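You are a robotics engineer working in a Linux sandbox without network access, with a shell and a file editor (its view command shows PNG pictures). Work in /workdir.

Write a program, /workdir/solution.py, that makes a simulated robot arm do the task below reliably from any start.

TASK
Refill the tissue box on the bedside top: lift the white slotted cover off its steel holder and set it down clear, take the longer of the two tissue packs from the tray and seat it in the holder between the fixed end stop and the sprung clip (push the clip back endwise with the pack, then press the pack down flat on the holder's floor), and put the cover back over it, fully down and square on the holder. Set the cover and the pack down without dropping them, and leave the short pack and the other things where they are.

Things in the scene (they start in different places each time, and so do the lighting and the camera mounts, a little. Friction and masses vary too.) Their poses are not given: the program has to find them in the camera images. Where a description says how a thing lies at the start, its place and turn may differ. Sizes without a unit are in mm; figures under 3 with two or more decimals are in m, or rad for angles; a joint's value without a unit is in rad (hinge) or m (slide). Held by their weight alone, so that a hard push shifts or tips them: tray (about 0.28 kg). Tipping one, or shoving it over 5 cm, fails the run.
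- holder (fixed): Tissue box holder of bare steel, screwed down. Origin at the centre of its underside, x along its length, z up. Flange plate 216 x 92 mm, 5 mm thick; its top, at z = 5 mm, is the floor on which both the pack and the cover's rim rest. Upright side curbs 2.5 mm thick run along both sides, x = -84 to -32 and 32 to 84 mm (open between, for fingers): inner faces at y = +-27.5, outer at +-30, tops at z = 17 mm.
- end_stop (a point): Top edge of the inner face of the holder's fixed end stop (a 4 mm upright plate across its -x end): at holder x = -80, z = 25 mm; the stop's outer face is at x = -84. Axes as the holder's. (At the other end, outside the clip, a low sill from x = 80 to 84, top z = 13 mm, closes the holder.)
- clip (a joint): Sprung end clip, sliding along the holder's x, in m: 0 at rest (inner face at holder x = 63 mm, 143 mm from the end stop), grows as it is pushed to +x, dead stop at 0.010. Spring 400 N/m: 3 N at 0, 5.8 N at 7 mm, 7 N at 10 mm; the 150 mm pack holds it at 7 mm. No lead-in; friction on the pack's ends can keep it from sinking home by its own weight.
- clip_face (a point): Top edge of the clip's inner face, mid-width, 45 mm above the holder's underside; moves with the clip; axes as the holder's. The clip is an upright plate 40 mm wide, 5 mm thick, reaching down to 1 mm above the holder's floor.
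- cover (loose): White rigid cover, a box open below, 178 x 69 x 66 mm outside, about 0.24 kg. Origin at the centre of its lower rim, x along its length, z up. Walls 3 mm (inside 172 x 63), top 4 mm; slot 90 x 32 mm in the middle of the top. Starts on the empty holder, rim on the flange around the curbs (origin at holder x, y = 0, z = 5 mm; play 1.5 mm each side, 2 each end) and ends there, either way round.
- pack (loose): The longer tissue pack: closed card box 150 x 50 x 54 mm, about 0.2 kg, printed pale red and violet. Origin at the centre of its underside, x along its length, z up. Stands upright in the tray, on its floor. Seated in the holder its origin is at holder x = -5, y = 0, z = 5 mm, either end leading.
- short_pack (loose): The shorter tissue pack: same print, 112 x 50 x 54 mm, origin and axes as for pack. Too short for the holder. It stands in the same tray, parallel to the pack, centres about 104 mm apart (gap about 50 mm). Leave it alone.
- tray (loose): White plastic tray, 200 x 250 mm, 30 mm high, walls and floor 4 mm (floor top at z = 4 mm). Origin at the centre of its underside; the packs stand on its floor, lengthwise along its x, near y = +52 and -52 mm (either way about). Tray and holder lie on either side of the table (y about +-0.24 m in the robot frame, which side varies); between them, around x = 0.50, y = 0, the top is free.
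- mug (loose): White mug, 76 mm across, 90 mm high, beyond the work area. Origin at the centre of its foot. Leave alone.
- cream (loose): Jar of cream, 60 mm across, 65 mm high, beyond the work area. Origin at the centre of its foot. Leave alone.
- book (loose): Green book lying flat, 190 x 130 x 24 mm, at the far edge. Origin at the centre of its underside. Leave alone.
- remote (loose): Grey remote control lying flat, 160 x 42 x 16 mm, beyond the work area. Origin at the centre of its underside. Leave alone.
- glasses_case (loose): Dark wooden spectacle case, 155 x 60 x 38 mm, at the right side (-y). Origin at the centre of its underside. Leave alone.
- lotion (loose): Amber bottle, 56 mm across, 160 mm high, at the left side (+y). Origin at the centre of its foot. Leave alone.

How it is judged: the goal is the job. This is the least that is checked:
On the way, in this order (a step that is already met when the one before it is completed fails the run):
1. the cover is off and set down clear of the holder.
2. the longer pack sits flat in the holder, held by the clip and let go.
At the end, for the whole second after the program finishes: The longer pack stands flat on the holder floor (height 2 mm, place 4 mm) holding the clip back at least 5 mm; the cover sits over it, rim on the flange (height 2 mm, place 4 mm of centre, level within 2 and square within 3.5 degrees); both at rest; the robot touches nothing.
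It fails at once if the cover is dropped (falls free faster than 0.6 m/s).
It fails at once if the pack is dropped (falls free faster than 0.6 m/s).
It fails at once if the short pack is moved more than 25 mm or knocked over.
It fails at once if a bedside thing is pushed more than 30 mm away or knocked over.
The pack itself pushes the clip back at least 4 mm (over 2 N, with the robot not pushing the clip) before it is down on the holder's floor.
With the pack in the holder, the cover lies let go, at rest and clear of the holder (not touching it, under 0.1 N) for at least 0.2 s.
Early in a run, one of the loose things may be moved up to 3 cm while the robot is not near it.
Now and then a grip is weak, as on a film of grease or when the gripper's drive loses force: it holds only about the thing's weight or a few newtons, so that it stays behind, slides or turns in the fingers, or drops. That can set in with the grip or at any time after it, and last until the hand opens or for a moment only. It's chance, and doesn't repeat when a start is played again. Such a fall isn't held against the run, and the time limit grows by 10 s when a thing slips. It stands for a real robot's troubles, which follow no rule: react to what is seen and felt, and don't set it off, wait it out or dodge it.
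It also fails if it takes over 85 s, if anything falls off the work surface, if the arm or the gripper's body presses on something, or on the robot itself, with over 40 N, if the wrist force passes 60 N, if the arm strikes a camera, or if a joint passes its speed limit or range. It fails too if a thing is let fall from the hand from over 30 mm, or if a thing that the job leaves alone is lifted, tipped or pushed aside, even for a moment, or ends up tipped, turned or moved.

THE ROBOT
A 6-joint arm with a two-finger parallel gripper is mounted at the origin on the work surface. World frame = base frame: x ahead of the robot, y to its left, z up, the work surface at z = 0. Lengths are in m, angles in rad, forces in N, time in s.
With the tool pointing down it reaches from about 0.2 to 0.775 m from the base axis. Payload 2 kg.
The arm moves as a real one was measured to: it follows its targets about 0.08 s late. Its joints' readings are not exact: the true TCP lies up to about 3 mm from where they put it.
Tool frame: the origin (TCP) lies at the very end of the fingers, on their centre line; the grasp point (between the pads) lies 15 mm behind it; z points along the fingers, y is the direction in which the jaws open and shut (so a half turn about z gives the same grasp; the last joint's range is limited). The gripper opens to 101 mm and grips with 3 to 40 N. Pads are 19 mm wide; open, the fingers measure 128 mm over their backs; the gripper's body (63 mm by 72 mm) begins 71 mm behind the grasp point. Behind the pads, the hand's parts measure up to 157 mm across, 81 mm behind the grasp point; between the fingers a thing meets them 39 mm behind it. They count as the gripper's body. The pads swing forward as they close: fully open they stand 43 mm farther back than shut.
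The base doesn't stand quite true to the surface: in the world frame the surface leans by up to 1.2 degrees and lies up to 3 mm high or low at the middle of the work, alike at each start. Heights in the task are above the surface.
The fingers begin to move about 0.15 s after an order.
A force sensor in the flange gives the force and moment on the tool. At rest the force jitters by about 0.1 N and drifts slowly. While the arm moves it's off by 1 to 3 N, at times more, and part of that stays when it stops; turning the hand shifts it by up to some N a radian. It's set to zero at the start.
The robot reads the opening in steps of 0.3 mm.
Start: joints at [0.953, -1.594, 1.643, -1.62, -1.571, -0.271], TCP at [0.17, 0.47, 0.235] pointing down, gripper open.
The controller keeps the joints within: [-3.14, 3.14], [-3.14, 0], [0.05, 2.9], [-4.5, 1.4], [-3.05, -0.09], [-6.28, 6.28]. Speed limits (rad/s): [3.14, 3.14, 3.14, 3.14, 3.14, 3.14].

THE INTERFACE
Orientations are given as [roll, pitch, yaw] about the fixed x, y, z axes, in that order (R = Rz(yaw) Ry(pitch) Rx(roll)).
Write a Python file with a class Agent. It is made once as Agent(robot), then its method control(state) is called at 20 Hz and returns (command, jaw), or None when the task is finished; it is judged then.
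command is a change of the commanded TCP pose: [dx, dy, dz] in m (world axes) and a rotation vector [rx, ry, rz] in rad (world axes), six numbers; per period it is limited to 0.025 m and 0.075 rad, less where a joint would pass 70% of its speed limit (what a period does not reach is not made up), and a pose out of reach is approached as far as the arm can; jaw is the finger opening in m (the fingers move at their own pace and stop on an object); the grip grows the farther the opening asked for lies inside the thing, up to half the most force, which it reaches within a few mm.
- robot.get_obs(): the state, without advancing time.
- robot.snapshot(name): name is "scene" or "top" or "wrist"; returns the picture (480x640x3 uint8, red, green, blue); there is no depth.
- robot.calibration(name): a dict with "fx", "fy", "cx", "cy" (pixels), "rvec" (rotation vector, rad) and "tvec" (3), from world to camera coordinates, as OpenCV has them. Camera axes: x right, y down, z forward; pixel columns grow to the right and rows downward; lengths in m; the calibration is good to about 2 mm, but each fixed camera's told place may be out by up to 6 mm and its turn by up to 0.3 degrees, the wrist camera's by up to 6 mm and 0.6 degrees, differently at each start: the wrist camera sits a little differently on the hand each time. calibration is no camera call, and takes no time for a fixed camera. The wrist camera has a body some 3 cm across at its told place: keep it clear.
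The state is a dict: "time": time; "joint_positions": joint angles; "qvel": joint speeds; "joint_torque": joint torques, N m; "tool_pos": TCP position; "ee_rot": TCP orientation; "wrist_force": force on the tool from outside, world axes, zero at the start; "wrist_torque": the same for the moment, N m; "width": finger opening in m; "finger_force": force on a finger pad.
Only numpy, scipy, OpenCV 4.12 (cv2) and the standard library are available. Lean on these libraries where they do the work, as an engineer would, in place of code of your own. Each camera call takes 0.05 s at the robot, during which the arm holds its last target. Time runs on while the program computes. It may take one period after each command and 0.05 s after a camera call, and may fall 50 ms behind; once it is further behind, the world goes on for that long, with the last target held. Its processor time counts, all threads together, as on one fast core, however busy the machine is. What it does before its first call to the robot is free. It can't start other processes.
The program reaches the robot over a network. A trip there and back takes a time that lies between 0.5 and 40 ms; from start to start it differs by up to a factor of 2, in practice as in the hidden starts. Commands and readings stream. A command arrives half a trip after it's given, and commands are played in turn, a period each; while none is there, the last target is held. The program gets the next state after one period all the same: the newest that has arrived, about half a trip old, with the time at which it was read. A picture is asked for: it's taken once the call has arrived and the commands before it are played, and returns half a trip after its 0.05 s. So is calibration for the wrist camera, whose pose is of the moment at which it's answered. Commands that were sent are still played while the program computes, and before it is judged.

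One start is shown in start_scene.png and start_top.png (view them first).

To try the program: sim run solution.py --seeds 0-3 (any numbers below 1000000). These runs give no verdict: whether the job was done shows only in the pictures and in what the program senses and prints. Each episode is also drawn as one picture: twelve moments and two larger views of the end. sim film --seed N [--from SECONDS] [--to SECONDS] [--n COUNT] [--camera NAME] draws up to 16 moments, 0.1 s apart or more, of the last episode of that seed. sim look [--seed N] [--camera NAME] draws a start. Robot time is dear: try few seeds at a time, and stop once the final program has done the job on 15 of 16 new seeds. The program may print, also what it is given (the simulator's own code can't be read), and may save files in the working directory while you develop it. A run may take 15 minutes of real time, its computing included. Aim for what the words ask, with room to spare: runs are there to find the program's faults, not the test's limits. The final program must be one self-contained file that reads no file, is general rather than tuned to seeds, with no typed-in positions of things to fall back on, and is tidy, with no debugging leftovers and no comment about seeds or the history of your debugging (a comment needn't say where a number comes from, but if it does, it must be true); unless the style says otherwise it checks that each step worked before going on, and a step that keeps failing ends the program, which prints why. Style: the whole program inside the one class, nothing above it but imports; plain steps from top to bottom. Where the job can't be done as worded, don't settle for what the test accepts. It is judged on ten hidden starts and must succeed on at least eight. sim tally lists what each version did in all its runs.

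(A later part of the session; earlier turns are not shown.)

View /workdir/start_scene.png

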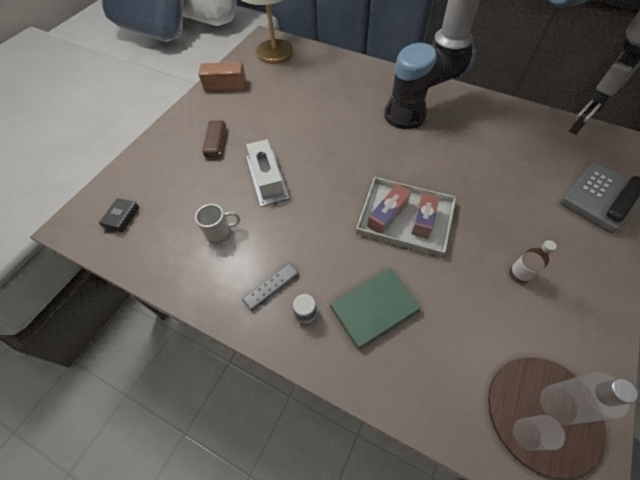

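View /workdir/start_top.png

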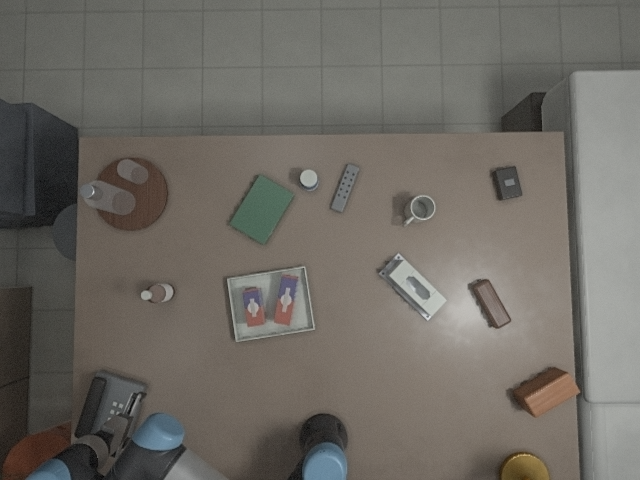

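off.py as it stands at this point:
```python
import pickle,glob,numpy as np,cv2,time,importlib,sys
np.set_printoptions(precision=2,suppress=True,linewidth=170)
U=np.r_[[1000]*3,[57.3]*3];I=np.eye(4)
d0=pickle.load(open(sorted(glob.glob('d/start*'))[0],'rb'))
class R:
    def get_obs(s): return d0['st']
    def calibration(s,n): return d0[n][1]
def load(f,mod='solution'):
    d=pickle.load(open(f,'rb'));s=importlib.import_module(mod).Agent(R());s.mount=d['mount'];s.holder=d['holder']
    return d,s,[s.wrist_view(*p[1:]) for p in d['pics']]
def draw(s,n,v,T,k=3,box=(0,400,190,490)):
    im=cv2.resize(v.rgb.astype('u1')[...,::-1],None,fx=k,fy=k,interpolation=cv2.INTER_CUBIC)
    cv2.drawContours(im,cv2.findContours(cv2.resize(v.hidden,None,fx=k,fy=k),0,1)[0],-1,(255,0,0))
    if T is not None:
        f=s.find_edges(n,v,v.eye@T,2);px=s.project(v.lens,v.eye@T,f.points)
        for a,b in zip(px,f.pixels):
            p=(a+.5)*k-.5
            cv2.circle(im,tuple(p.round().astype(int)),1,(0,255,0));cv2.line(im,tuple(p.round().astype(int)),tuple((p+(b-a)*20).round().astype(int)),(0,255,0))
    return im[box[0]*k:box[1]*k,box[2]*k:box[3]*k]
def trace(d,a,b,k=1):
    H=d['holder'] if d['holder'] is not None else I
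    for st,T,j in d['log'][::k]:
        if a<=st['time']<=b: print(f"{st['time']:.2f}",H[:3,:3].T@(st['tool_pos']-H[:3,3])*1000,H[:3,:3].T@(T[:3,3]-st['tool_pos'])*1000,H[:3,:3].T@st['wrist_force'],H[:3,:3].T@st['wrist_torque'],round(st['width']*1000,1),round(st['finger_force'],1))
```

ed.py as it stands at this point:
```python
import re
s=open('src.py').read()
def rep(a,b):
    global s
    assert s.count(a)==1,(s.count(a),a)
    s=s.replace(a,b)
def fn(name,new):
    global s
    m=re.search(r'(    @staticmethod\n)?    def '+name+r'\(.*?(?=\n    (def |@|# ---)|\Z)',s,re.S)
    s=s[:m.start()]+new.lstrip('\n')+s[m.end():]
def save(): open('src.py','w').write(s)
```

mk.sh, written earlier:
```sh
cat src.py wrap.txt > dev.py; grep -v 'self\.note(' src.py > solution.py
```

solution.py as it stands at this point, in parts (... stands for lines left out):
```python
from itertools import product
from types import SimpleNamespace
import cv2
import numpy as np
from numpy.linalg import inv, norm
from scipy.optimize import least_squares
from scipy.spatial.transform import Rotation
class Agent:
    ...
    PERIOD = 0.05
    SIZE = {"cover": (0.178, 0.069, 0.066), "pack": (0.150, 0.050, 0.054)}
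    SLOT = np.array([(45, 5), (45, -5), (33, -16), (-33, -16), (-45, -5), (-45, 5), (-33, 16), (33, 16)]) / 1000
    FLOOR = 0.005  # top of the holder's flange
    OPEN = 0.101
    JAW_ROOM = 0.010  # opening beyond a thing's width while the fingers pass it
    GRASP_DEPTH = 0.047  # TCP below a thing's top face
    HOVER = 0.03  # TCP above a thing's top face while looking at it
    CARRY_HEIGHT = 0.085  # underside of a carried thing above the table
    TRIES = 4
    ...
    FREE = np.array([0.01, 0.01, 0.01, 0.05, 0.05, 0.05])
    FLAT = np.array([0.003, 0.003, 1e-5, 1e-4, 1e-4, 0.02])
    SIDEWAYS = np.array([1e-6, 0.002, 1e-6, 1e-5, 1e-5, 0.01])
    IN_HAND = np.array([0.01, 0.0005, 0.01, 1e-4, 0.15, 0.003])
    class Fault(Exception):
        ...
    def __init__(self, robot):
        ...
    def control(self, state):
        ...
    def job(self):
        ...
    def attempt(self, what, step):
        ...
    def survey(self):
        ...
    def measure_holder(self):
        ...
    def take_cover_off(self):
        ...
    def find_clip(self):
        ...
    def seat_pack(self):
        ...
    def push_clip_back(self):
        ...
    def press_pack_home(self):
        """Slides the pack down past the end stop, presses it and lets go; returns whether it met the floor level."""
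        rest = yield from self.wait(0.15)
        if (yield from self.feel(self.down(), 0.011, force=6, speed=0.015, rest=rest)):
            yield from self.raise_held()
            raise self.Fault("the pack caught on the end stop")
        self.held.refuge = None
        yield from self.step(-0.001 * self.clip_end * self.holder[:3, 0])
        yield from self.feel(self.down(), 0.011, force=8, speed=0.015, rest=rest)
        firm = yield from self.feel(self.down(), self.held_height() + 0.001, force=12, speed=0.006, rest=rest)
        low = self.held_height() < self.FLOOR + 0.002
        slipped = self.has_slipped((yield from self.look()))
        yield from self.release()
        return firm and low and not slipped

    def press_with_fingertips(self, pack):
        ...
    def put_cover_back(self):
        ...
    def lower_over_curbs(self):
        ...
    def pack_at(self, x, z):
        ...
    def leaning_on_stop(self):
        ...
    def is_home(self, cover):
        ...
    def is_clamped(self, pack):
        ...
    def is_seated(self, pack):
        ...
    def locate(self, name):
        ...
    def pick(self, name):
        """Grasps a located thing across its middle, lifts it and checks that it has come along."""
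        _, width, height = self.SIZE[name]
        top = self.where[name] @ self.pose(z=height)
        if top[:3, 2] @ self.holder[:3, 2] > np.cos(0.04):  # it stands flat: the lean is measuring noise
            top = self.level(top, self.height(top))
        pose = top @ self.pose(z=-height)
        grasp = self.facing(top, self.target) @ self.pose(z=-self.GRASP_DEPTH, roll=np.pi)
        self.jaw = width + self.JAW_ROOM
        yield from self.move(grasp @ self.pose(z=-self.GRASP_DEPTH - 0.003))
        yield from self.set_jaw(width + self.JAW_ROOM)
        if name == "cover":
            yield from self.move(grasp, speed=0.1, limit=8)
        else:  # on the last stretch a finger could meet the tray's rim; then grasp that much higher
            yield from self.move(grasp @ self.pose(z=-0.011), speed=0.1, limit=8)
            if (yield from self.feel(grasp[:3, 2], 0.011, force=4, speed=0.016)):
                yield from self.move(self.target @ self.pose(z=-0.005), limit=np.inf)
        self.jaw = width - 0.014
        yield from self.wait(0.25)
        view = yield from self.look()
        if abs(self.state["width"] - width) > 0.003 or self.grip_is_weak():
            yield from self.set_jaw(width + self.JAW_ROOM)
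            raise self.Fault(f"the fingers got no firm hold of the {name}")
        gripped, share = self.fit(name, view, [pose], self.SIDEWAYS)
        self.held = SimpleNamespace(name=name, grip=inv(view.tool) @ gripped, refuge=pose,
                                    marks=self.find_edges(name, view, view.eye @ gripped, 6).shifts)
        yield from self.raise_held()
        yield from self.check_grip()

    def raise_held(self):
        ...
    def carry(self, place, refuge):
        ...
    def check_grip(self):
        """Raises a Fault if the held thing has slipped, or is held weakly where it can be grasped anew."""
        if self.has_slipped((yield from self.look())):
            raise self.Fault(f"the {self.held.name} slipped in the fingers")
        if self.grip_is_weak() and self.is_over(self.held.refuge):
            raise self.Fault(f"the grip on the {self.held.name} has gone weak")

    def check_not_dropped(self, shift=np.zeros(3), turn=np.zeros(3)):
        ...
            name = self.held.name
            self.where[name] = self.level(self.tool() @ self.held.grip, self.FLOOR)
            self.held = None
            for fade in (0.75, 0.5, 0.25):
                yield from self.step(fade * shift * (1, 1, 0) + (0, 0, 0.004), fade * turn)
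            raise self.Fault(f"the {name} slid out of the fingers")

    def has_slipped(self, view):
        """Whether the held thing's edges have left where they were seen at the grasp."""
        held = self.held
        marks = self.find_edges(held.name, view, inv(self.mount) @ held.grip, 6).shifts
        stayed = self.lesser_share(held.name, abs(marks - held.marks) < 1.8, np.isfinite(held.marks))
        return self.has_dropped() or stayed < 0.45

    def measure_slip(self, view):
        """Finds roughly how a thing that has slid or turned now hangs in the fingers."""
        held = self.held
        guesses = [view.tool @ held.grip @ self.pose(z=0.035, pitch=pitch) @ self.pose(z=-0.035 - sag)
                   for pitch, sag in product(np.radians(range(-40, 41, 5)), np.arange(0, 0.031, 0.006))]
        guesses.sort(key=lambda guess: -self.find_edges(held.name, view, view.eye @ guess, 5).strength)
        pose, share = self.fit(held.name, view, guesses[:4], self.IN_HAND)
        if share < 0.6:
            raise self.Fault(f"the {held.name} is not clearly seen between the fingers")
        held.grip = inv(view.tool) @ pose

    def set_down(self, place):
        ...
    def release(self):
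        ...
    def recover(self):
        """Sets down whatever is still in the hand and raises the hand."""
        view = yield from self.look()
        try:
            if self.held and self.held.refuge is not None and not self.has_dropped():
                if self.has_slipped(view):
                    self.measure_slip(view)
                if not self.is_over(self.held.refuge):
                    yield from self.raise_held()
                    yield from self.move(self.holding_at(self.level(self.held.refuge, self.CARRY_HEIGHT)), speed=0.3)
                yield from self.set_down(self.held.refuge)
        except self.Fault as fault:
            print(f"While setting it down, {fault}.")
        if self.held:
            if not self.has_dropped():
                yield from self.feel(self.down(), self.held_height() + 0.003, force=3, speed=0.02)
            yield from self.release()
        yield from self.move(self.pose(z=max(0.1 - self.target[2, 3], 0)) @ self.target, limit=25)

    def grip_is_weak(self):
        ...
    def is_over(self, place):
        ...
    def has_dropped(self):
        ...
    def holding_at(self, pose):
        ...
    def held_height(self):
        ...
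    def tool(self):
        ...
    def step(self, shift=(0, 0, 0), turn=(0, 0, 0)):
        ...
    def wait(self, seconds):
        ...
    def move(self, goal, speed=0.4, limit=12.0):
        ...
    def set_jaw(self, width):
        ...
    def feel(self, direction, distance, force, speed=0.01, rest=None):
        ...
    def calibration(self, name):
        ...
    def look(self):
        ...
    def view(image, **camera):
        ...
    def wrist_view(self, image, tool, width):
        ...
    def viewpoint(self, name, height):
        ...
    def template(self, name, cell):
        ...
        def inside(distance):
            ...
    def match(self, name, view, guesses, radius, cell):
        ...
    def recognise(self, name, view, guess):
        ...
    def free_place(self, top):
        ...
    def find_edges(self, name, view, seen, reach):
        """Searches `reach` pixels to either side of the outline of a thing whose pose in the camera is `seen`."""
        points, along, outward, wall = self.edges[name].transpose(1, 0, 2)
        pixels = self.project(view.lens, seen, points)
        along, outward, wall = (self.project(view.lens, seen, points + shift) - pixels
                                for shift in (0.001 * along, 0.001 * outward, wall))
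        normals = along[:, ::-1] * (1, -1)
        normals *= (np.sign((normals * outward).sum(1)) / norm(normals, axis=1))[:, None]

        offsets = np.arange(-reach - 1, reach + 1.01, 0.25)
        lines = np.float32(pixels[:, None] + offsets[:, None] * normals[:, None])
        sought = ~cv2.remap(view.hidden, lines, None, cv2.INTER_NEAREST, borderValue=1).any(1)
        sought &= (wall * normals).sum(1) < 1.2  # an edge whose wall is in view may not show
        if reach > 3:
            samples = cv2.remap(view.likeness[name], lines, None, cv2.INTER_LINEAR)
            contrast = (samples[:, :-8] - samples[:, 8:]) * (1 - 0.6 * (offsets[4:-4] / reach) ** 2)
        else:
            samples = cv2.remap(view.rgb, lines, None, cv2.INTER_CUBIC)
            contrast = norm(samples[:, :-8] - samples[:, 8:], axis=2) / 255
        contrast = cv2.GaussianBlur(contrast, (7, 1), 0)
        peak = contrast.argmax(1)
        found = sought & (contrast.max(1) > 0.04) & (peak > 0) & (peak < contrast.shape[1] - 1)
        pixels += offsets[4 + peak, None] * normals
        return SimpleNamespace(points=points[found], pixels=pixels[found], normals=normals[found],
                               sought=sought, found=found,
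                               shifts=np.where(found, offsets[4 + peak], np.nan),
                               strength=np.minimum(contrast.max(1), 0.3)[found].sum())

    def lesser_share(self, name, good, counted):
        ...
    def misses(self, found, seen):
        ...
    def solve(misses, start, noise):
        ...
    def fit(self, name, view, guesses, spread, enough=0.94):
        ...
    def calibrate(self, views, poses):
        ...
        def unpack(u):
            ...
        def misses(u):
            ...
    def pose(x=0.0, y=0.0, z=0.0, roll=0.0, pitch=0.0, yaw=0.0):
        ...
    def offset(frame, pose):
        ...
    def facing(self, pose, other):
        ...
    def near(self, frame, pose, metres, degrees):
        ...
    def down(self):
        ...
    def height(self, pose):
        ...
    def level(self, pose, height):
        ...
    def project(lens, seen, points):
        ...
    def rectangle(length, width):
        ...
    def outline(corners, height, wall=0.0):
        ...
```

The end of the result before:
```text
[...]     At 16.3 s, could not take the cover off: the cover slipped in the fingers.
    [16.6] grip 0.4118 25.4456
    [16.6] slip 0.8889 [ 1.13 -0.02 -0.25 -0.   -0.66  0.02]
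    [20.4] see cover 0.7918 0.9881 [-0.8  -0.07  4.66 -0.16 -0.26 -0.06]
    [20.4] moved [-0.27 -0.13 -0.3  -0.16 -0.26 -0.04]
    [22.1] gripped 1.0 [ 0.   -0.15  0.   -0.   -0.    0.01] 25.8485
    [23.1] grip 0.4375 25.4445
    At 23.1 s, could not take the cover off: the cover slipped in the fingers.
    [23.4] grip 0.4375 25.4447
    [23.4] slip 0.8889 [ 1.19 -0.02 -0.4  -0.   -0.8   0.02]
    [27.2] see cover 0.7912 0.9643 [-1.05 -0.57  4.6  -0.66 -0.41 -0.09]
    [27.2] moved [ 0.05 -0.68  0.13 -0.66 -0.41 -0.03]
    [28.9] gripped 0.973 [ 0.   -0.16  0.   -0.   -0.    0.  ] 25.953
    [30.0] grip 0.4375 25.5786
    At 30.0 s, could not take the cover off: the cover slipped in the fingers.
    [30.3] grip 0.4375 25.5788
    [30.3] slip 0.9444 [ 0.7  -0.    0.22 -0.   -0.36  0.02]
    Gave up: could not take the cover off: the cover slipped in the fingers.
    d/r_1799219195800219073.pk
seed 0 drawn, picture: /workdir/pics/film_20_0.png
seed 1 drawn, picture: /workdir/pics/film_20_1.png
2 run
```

```bash
cd /workdir; cat > a12.py <<'E'
from off import *
rows=[]
for f,ts in(('d/r_1799219195800219073.pk',(6.7,8.5,9.6)),('d/r_1799219201405148522.pk',(16.7,19.6,32.0))):
    d,s,vs=load(f);ims=[]
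    for t in ts:
        i=np.argmin([abs(p[0]-t) for p in d['pics']]);x=[x for x in d['fits'] if x[0]==i]
        ims.append(draw(s,x[0][1] if x else 0,vs[i],x[0][4][0] if x else None,3,(40,350,250,470)))
    rows.append(np.hstack(ims))
cv2.imwrite('m.png',np.vstack(rows))
E
python3 a12.py
```

View /workdir/m.png

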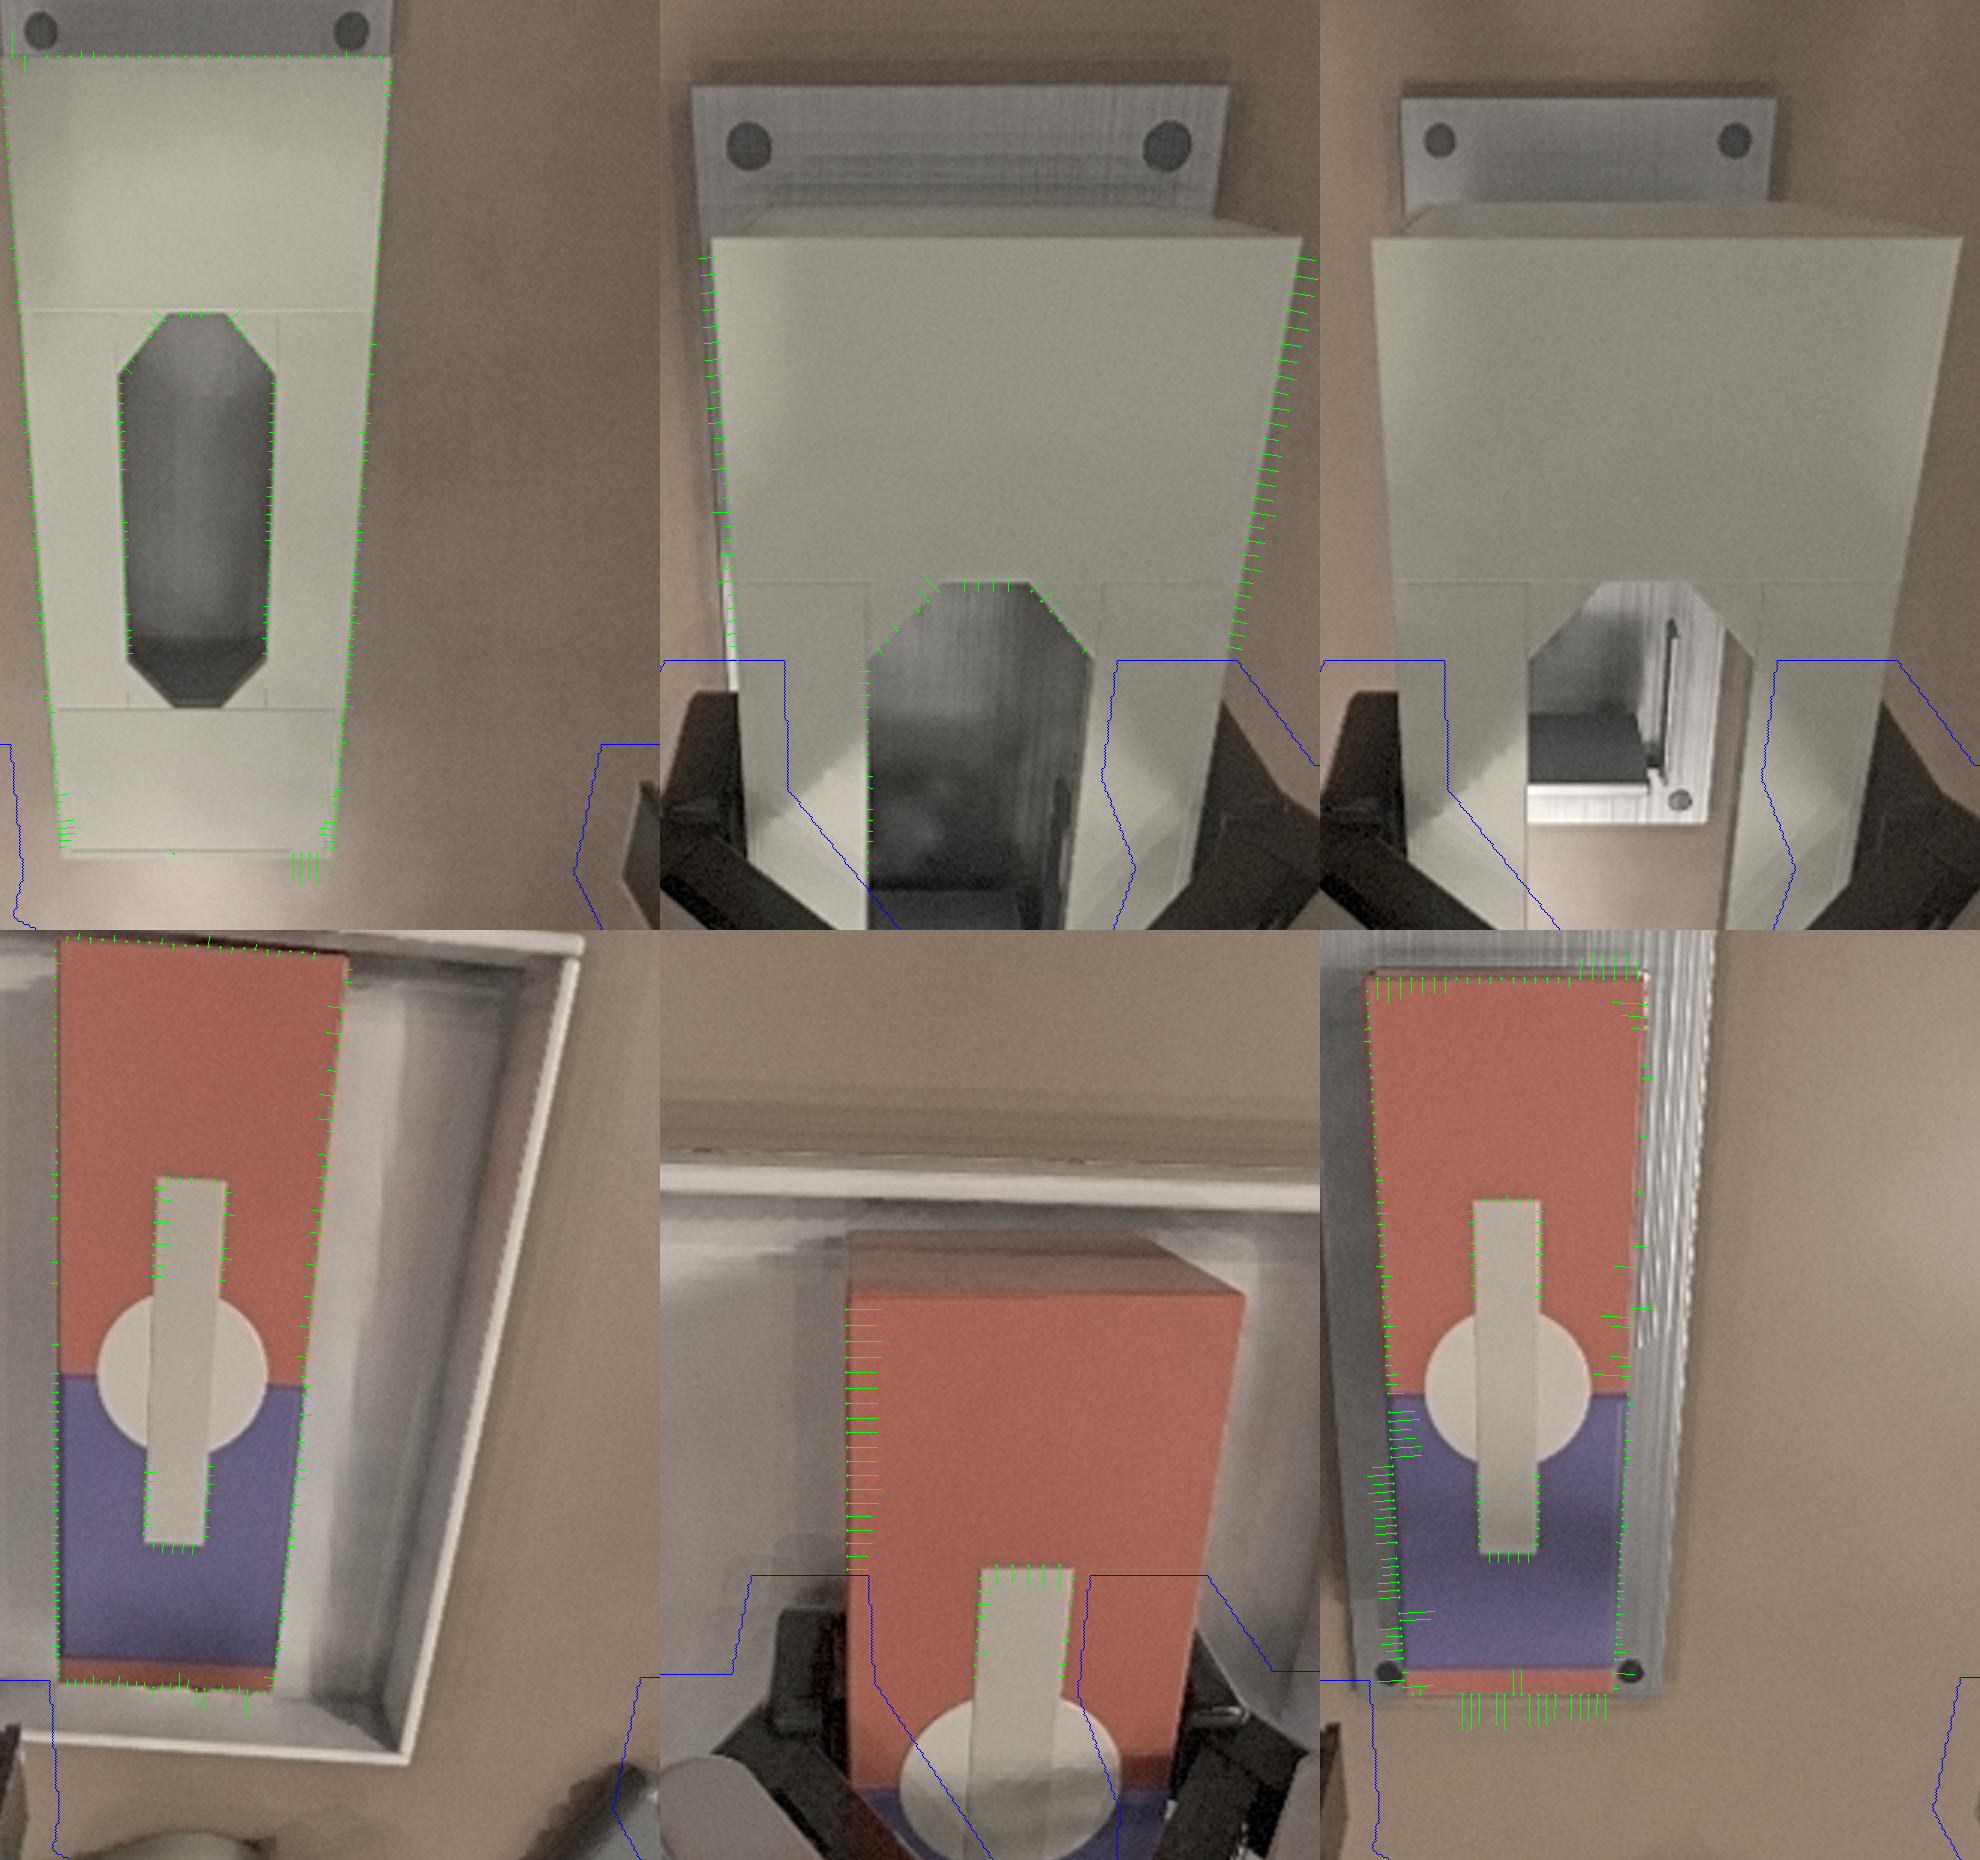

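```bash
cd /workdir; cat > e3.py <<'E'
from ed import *
rep('''            contrast = norm(samples[:, :-8] - samples[:, 8:], axis=2) / 255
''','''            if name == "pack":  # shadows and glints beside the pack mislead; its colour does not
                samples = 2 * (samples - LW * samples.mean(2, keepdims=True))
            contrast = norm(samples[:, :-8] - samples[:, 8:], axis=2) / 255
''')
save()
E
python3 e3.py; sh mk.sh; cat > a13.py <<'E'
from off import *
import solution
from numpy.linalg import inv
F=sorted(glob.glob('d/r_*'))[-6:]
L=[load(f) for f in F]
for lw in (0,.8,1):
  solution.LW=lw;print(lw)
  for d,s,vs in L:
    k=0
    for i,n,g,sp,(T,q) in d['fits']:
        if n=='pack' and sp[0]==.01 and sp[1]==.01 and k<3:
            k+=1;T,q=s.fit('pack',vs[i],g,s.FREE);print(' ',round(q,2),s.offset(s.holder,s.facing(T,vs[i].tool))*U)
for d,s,vs in L:
    ref=None
    for i,v in enumerate(vs):
        x=[x for x in d['fits'] if x[0]==i and x[3][0]<1e-5]
        if x: n=x[0][1];seen=v.eye@x[0][4][0];ref=[s.find_edges(n,v,seen,r).shifts for r in(3,6)];print('\n',n,end=' ')
        elif d['pics'][i][3]<.075:
            m=s.find_edges(n,v,seen,3).shifts;print(round(s.lesser_share(n,abs(m-ref[0])<1.3,np.isfinite(ref[0])),2),end=' ')
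E
python3 a13.py
```

```text
0
  0.81 [521.66 160.87   4.03   0.64   0.91 -63.35]
  0.95 [521.45 160.88   4.11   0.71   0.78 -63.4 ]
  0.93 [-4.74  0.42  4.35  0.23  0.17  0.18]
  0.99 [-548.78 -183.77    0.2     1.19   -0.48  -73.31]
  0.88 [-3.59 -0.75  5.72 -0.2  -1.48  0.07]
  0.93 [-3.97 -1.04  5.47  0.01 -1.55  0.01]
  0.97 [-329.73 -393.25    5.05   -0.44   -0.94  -52.4 ]
  0.96 [-19.93   0.4   15.21   0.85   7.88   0.03]
  0.85 [-4.46  0.3   4.86  1.17 -0.66 -0.03]
  0.84 [515.74 -79.8    5.    -0.23   1.22  73.58]
  0.79 [-4.83 -0.64  4.19 -0.88 -0.28 -0.15]
  0.91 [234.71 318.87   3.04  -0.15   0.02 -29.18]
  0.55 [ 4.12 -0.75  3.44 -0.92  0.77 -0.11]
  0.78 [ 3.01 -0.91  3.58 -1.15  1.92 -0.09]
0.8
  0.95 [521.59 160.49   4.71   0.48   0.65 -63.43]
  0.98 [521.32 160.34   4.71   0.35   0.59 -63.5 ]
  0.98 [-5.13  0.04  3.77 -0.11  0.49  0.02]
  1.0 [-548.89 -183.8     0.19    1.07   -0.5   -73.31]
  0.98 [-3.99 -0.55  5.19  0.01 -1.31  0.03]
  0.98 [-4.   -1.07  5.34 -0.04 -1.47 -0.02]
  0.97 [-329.61 -393.09    4.91   -0.3    -0.94  -52.43]
  0.99 [-19.59  -0.3   15.48   0.18   7.4   -0.05]
  0.98 [-4.35 -0.87  4.86  0.15 -0.85  0.08]
  0.93 [516.06 -79.56   5.19  -0.54   1.03  73.58]
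  0.95 [-5.36 -0.15  3.41 -0.53  0.51  0.02]
  0.98 [234.53 319.     2.64  -0.07   0.29 -29.22]
  0.98 [ 4.62  0.05  3.13 -0.13  0.63 -0.02]
  0.91 [ 4.54 -0.33  3.02 -0.54  0.75  0.02]
1
  1.0 [521.62 160.33   4.9    0.51   0.29 -63.53]
  0.98 [521.42 160.11   4.93   0.46   0.28 -63.54]
  1.0 [-5.04 -0.07  3.92 -0.17  0.14 -0.04]
  1.0 [-549.21 -183.32   -0.55    0.85    0.03  -73.34]
  0.99 [-4.7  -0.48  4.39  0.1  -0.6  -0.  ]
  0.98 [-4.56 -0.91  4.41  0.12 -0.79 -0.01]
  0.99 [-329.31 -392.61    4.52    0.18   -0.86  -52.42]
  1.0 [-19.44  -0.9   15.68  -0.36   7.04  -0.09]
  1.0 [-4.3  -1.3   5.   -0.22 -0.99  0.03]
  1.0 [516.18 -78.99   5.38  -0.59   0.63  73.52]
  1.0 [-4.97  0.18  3.99 -0.3   0.05 -0.01]
  0.97 [234.   318.8    1.85  -0.41   0.68 -29.22]
  0.95 [ 4.92 -0.01  3.48 -0.28  0.24  0.06]
  0.95 [ 4.86 -0.33  3.41 -0.63  0.32  0.06]

 cover 1.0 1.0 0.0 0.0 
 pack 1.0 1.0 1.0 
 cover 1.0 1.0 0.71 
 cover 0.96 0.99 
 pack 1.0 1.0 0.98 
 cover 1.0 1.0 
 pack 1.0 0.0 0.0 
 pack 1.0 1.0 1.0 
 cover 1.0 1.0 1.0 
 cover 1.0 1.0 
 pack 1.0 1.0 1.0 
 cover 1.0 0.28 0.28 
 cover 1.0 1.0 0.96 
 cover 0.88 0.88 
 cover 0.89 0.89 
 cover 0.89 0.89 
 cover 0.89 0.89 
 cover 0.97 0.96 
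 pack 1.0 1.0 1.0 1.0 
 cover 0.99 0.97 1.0
```

```bash
cd /workdir; cat > e4.py <<'E'
from ed import *
rep('samples - LW * samples.mean','samples - samples.mean')
rep('view.eye @ gripped, 6)','view.eye @ gripped, 3)')
fn('has_slipped','''
    def has_slipped(self, view):
        """Whether the held thing's edges have left where they were at the grasp, and a fit bears that out."""
        held = self.held
        if self.has_dropped():
            return True
        marks = self.find_edges(held.name, view, inv(self.mount) @ held.grip, 3).shifts
        self.note("grip", self.lesser_share(held.name, abs(marks - held.marks) < 1.3, np.isfinite(held.marks)), self.state["finger_force"])
        if self.lesser_share(held.name, abs(marks - held.marks) < 1.3, np.isfinite(held.marks)) > 0.5:
            return False
        grip = self.measure_grip(view)
        return grip is None or not self.near(held.grip, grip, 0.0015, 1)
''')
fn('measure_slip','''
    def measure_grip(self, view):
        """How a thing that may have slid or turned now hangs in the fingers, or None if that is not clear."""
        held = self.held
        guesses = [view.tool @ held.grip @ self.pose(z=0.035, pitch=pitch) @ self.pose(z=-0.035 - sag)
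                   for pitch, sag in product(np.radians(range(-40, 41, 5)), np.arange(-0.005, 0.031, 0.005))]
        guesses.sort(key=lambda guess: -self.find_edges(held.name, view, view.eye @ guess, 5).strength)
        pose, share = self.fit(held.name, view, [view.tool @ held.grip] + guesses[:4], self.IN_HAND)
        self.note("slip", share, self.offset(view.tool @ held.grip, pose) * U)
        return inv(view.tool) @ pose if share > 0.6 else None
''')
rep('''                if self.has_slipped(view):
                    self.measure_slip(view)
''','''                grip = self.measure_grip(view) if self.has_slipped(view) else self.held.grip
                if grip is None:
                    raise self.Fault("its pose in the fingers is not clear")
                self.held.grip = grip
''')
save()
E
python3 e4.py; sh mk.sh; cat > go.sh <<'E'
sim run ${2:-dev.py} --seeds $1 > log_$1.txt; grep -Ev '\] (top|park|gripped|spring|cal )|grip (1.0|0.9)|see \w+ [0-9.]+ (1.0|0.9)|moved \[ *-?[0-9]\.[0-9]* +-?[0-9]\.|drawn' log_$1.txt
E
sh go.sh 7-12
```

```text
seed 7: ran (45.2 s, 0.35 s of it while the program computed)
  peaks (forces smoothed over 0.04 s; joint_speed as a share of its limit): {'wrist_N': 26.2, 'joint_speed': 0.57}
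  printed:
    [15.1] holder 1.0 [ 0.13 -0.38 -0.   -0.   -0.    0.06]
    [15.1] clip 0.6195
    [27.9] dead stop [-0.23 -0.   31.    0.    0.   -0.  ]
    [28.7] grip 0.6833 21.159
    [31.9] grip 0.0 21.3617
    [31.9] slip 0.9492 [ 0.14  0.27  0.7  -0.   -0.48  0.03]
    [31.9] pressed 0.0047 True False
    [33.5] seated [ 0.55 -0.25 -0.38 -0.23 -0.63 -0.03]
    [42.4] lowered 0.0049
    [43.8] home [-0.04  0.24 -0.15  0.06  0.08 -0.04]
    Done: the pack is seated and the cover is down.
    d/r_1799219273681416798.pk
seed 8: ran (43.45 s, 0.28 s of it while the program computed)
  peaks (forces smoothed over 0.04 s; joint_speed as a share of its limit): {'wrist_N': 16.03, 'joint_speed': 0.52}
  printed:
    [14.0] holder 1.0 [ 0.51  0.06 -0.    0.   -0.    0.02]
    [14.0] clip 0.4283
    [25.9] dead stop [ -1.65   0.    31.     0.     0.   180.01]
    [30.1] grip 0.75 21.4696
    [30.1] pressed 0.0039 True False
    [31.7] seated [-0.24 -0.19 -0.92 -0.01 -0.05 -0.05]
    [40.6] lowered 0.0053
    [42.1] home [ 0.53 -0.13  0.69  0.08 -0.64 -0.1 ]
    Done: the pack is seated and the cover is down.
    d/r_1799219271794434568.pk
seed 9: ran (46.36 s, 0.38 s of it while the program computed)
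  peaks (forces smoothed over 0.04 s; joint_speed as a share of its limit): {'wrist_N': 20.0, 'joint_speed': 0.58}
  printed:
    [16.5] holder 1.0 [-0.08  0.39 -0.    0.   -0.    0.01]
    [16.5] clip 0.426
    [28.2] dead stop [ -1.23   0.    31.     0.     0.   180.01]
    [32.5] pressed 0.0037 True False
    [34.1] seated [-0.11 -0.14 -0.91  0.12  0.25 -0.01]
    [43.6] lowered 0.0047
    [45.0] home [-0.17  0.64 -0.32  0.36  0.24 -0.08]
    Done: the pack is seated and the cover is down.
    d/r_1799219272892163324.pk
seed 10: ran (60.9 s, 1.06 s of it while the program computed)
  peaks (forces smoothed over 0.04 s; joint_speed as a share of its limit): {'wrist_N': 15.11, 'joint_speed': 0.44}
  printed:
    [15.3] holder 1.0 [ 0.4  -0.48 -0.   -0.   -0.    0.09]
    [15.3] clip 0.0943
    At 25.6 s, could not seat the pack: the pack came down on top of the clip or the end stop.
    [25.9] grip 0.0 22.128
    [25.9] slip 0.9474 [ 1.09  0.22  1.42 -0.   -1.29  0.02]
    [25.9] slip 0.9474 [ 1.09  0.22  1.42 -0.   -1.29  0.02]
    While setting it down, the hand ran into something.
    At 36.0 s, could not seat the pack: the pack came down on top of the clip or the end stop.
    While setting it down, the hand ran into something.
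    At 46.2 s, could not seat the pack: the pack came down on top of the clip or the end stop.
    [46.4] grip 0.6 20.3269
    While setting it down, the hand ran into something.
    At 56.4 s, could not seat the pack: the pack came down on top of the clip or the end stop.
    While setting it down, the hand ran into something.
    Gave up: could not seat the pack: the pack came down on top of the clip or the end stop.
    d/r_1799219285956879138.pk
seed 11: ran (55.11 s, 0.57 s of it while the program computed)
  peaks (forces smoothed over 0.04 s; joint_speed as a share of its limit): {'wrist_N': 14.62, 'joint_speed': 0.48}
  printed:
    [4.4] see cover 0.8515 0.8214 [577.24 217.89  14.6   -1.36   0.6   36.94]
    At 5.5 s, could not measure the covered holder: the views of the cover do not agree.
    [9.4] see cover 0.8556 0.881 [580.61 222.27   3.86  -1.14   1.18  37.2 ]
    [15.3] grip 0.7606 25.0437
    [20.4] holder 1.0 [ 0.43  0.42  0.    0.   -0.    0.01]
    [20.4] clip 0.8252
    At 25.6 s, could not seat the pack: the fingers got no firm hold of the pack.
    [37.3] dead stop [-1.92  0.   31.    0.    0.   -0.  ]
    [41.3] pressed 0.0049 True False
    [42.9] seated [ 0.07  0.07 -0.44  0.33 -0.55 -0.05]
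    [47.0] grip 0.75 25.0172
    [49.7] grip 0.7917 25.0083
    [52.3] lowered 0.0048
    [53.7] home [ 0.25 -0.19 -0.09 -0.12 -0.37  0.01]
    Done: the pack is seated and the cover is down.
    d/r_1799219309745804143.pk
seed 12: ran (46.55 s, 0.24 s of it while the program computed)
  peaks (forces smoothed over 0.04 s; joint_speed as a share of its limit): {'wrist_N': 16.33, 'joint_speed': 0.46}
  printed:
    [16.2] holder 1.0 [ 0.36 -0.27  0.   -0.   -0.   -0.01]
    [16.2] clip 0.64
    [29.0] dead stop [-2.23 -0.   31.   -0.    0.    0.  ]
    [33.1] pressed 0.0047 True False
    [34.7] seated [ 0.24 -0.04 -0.43  0.   -0.68 -0.02]
    [40.1] grip 0.8889 24.9153
    [43.8] lowered 0.0051
    [45.2] home [ 0.18 -0.14  0.28 -0.21 -0.21 -0.02]
    Done: the pack is seated and the cover is down.
    d/r_1799219306276094692.pk
6 run
```

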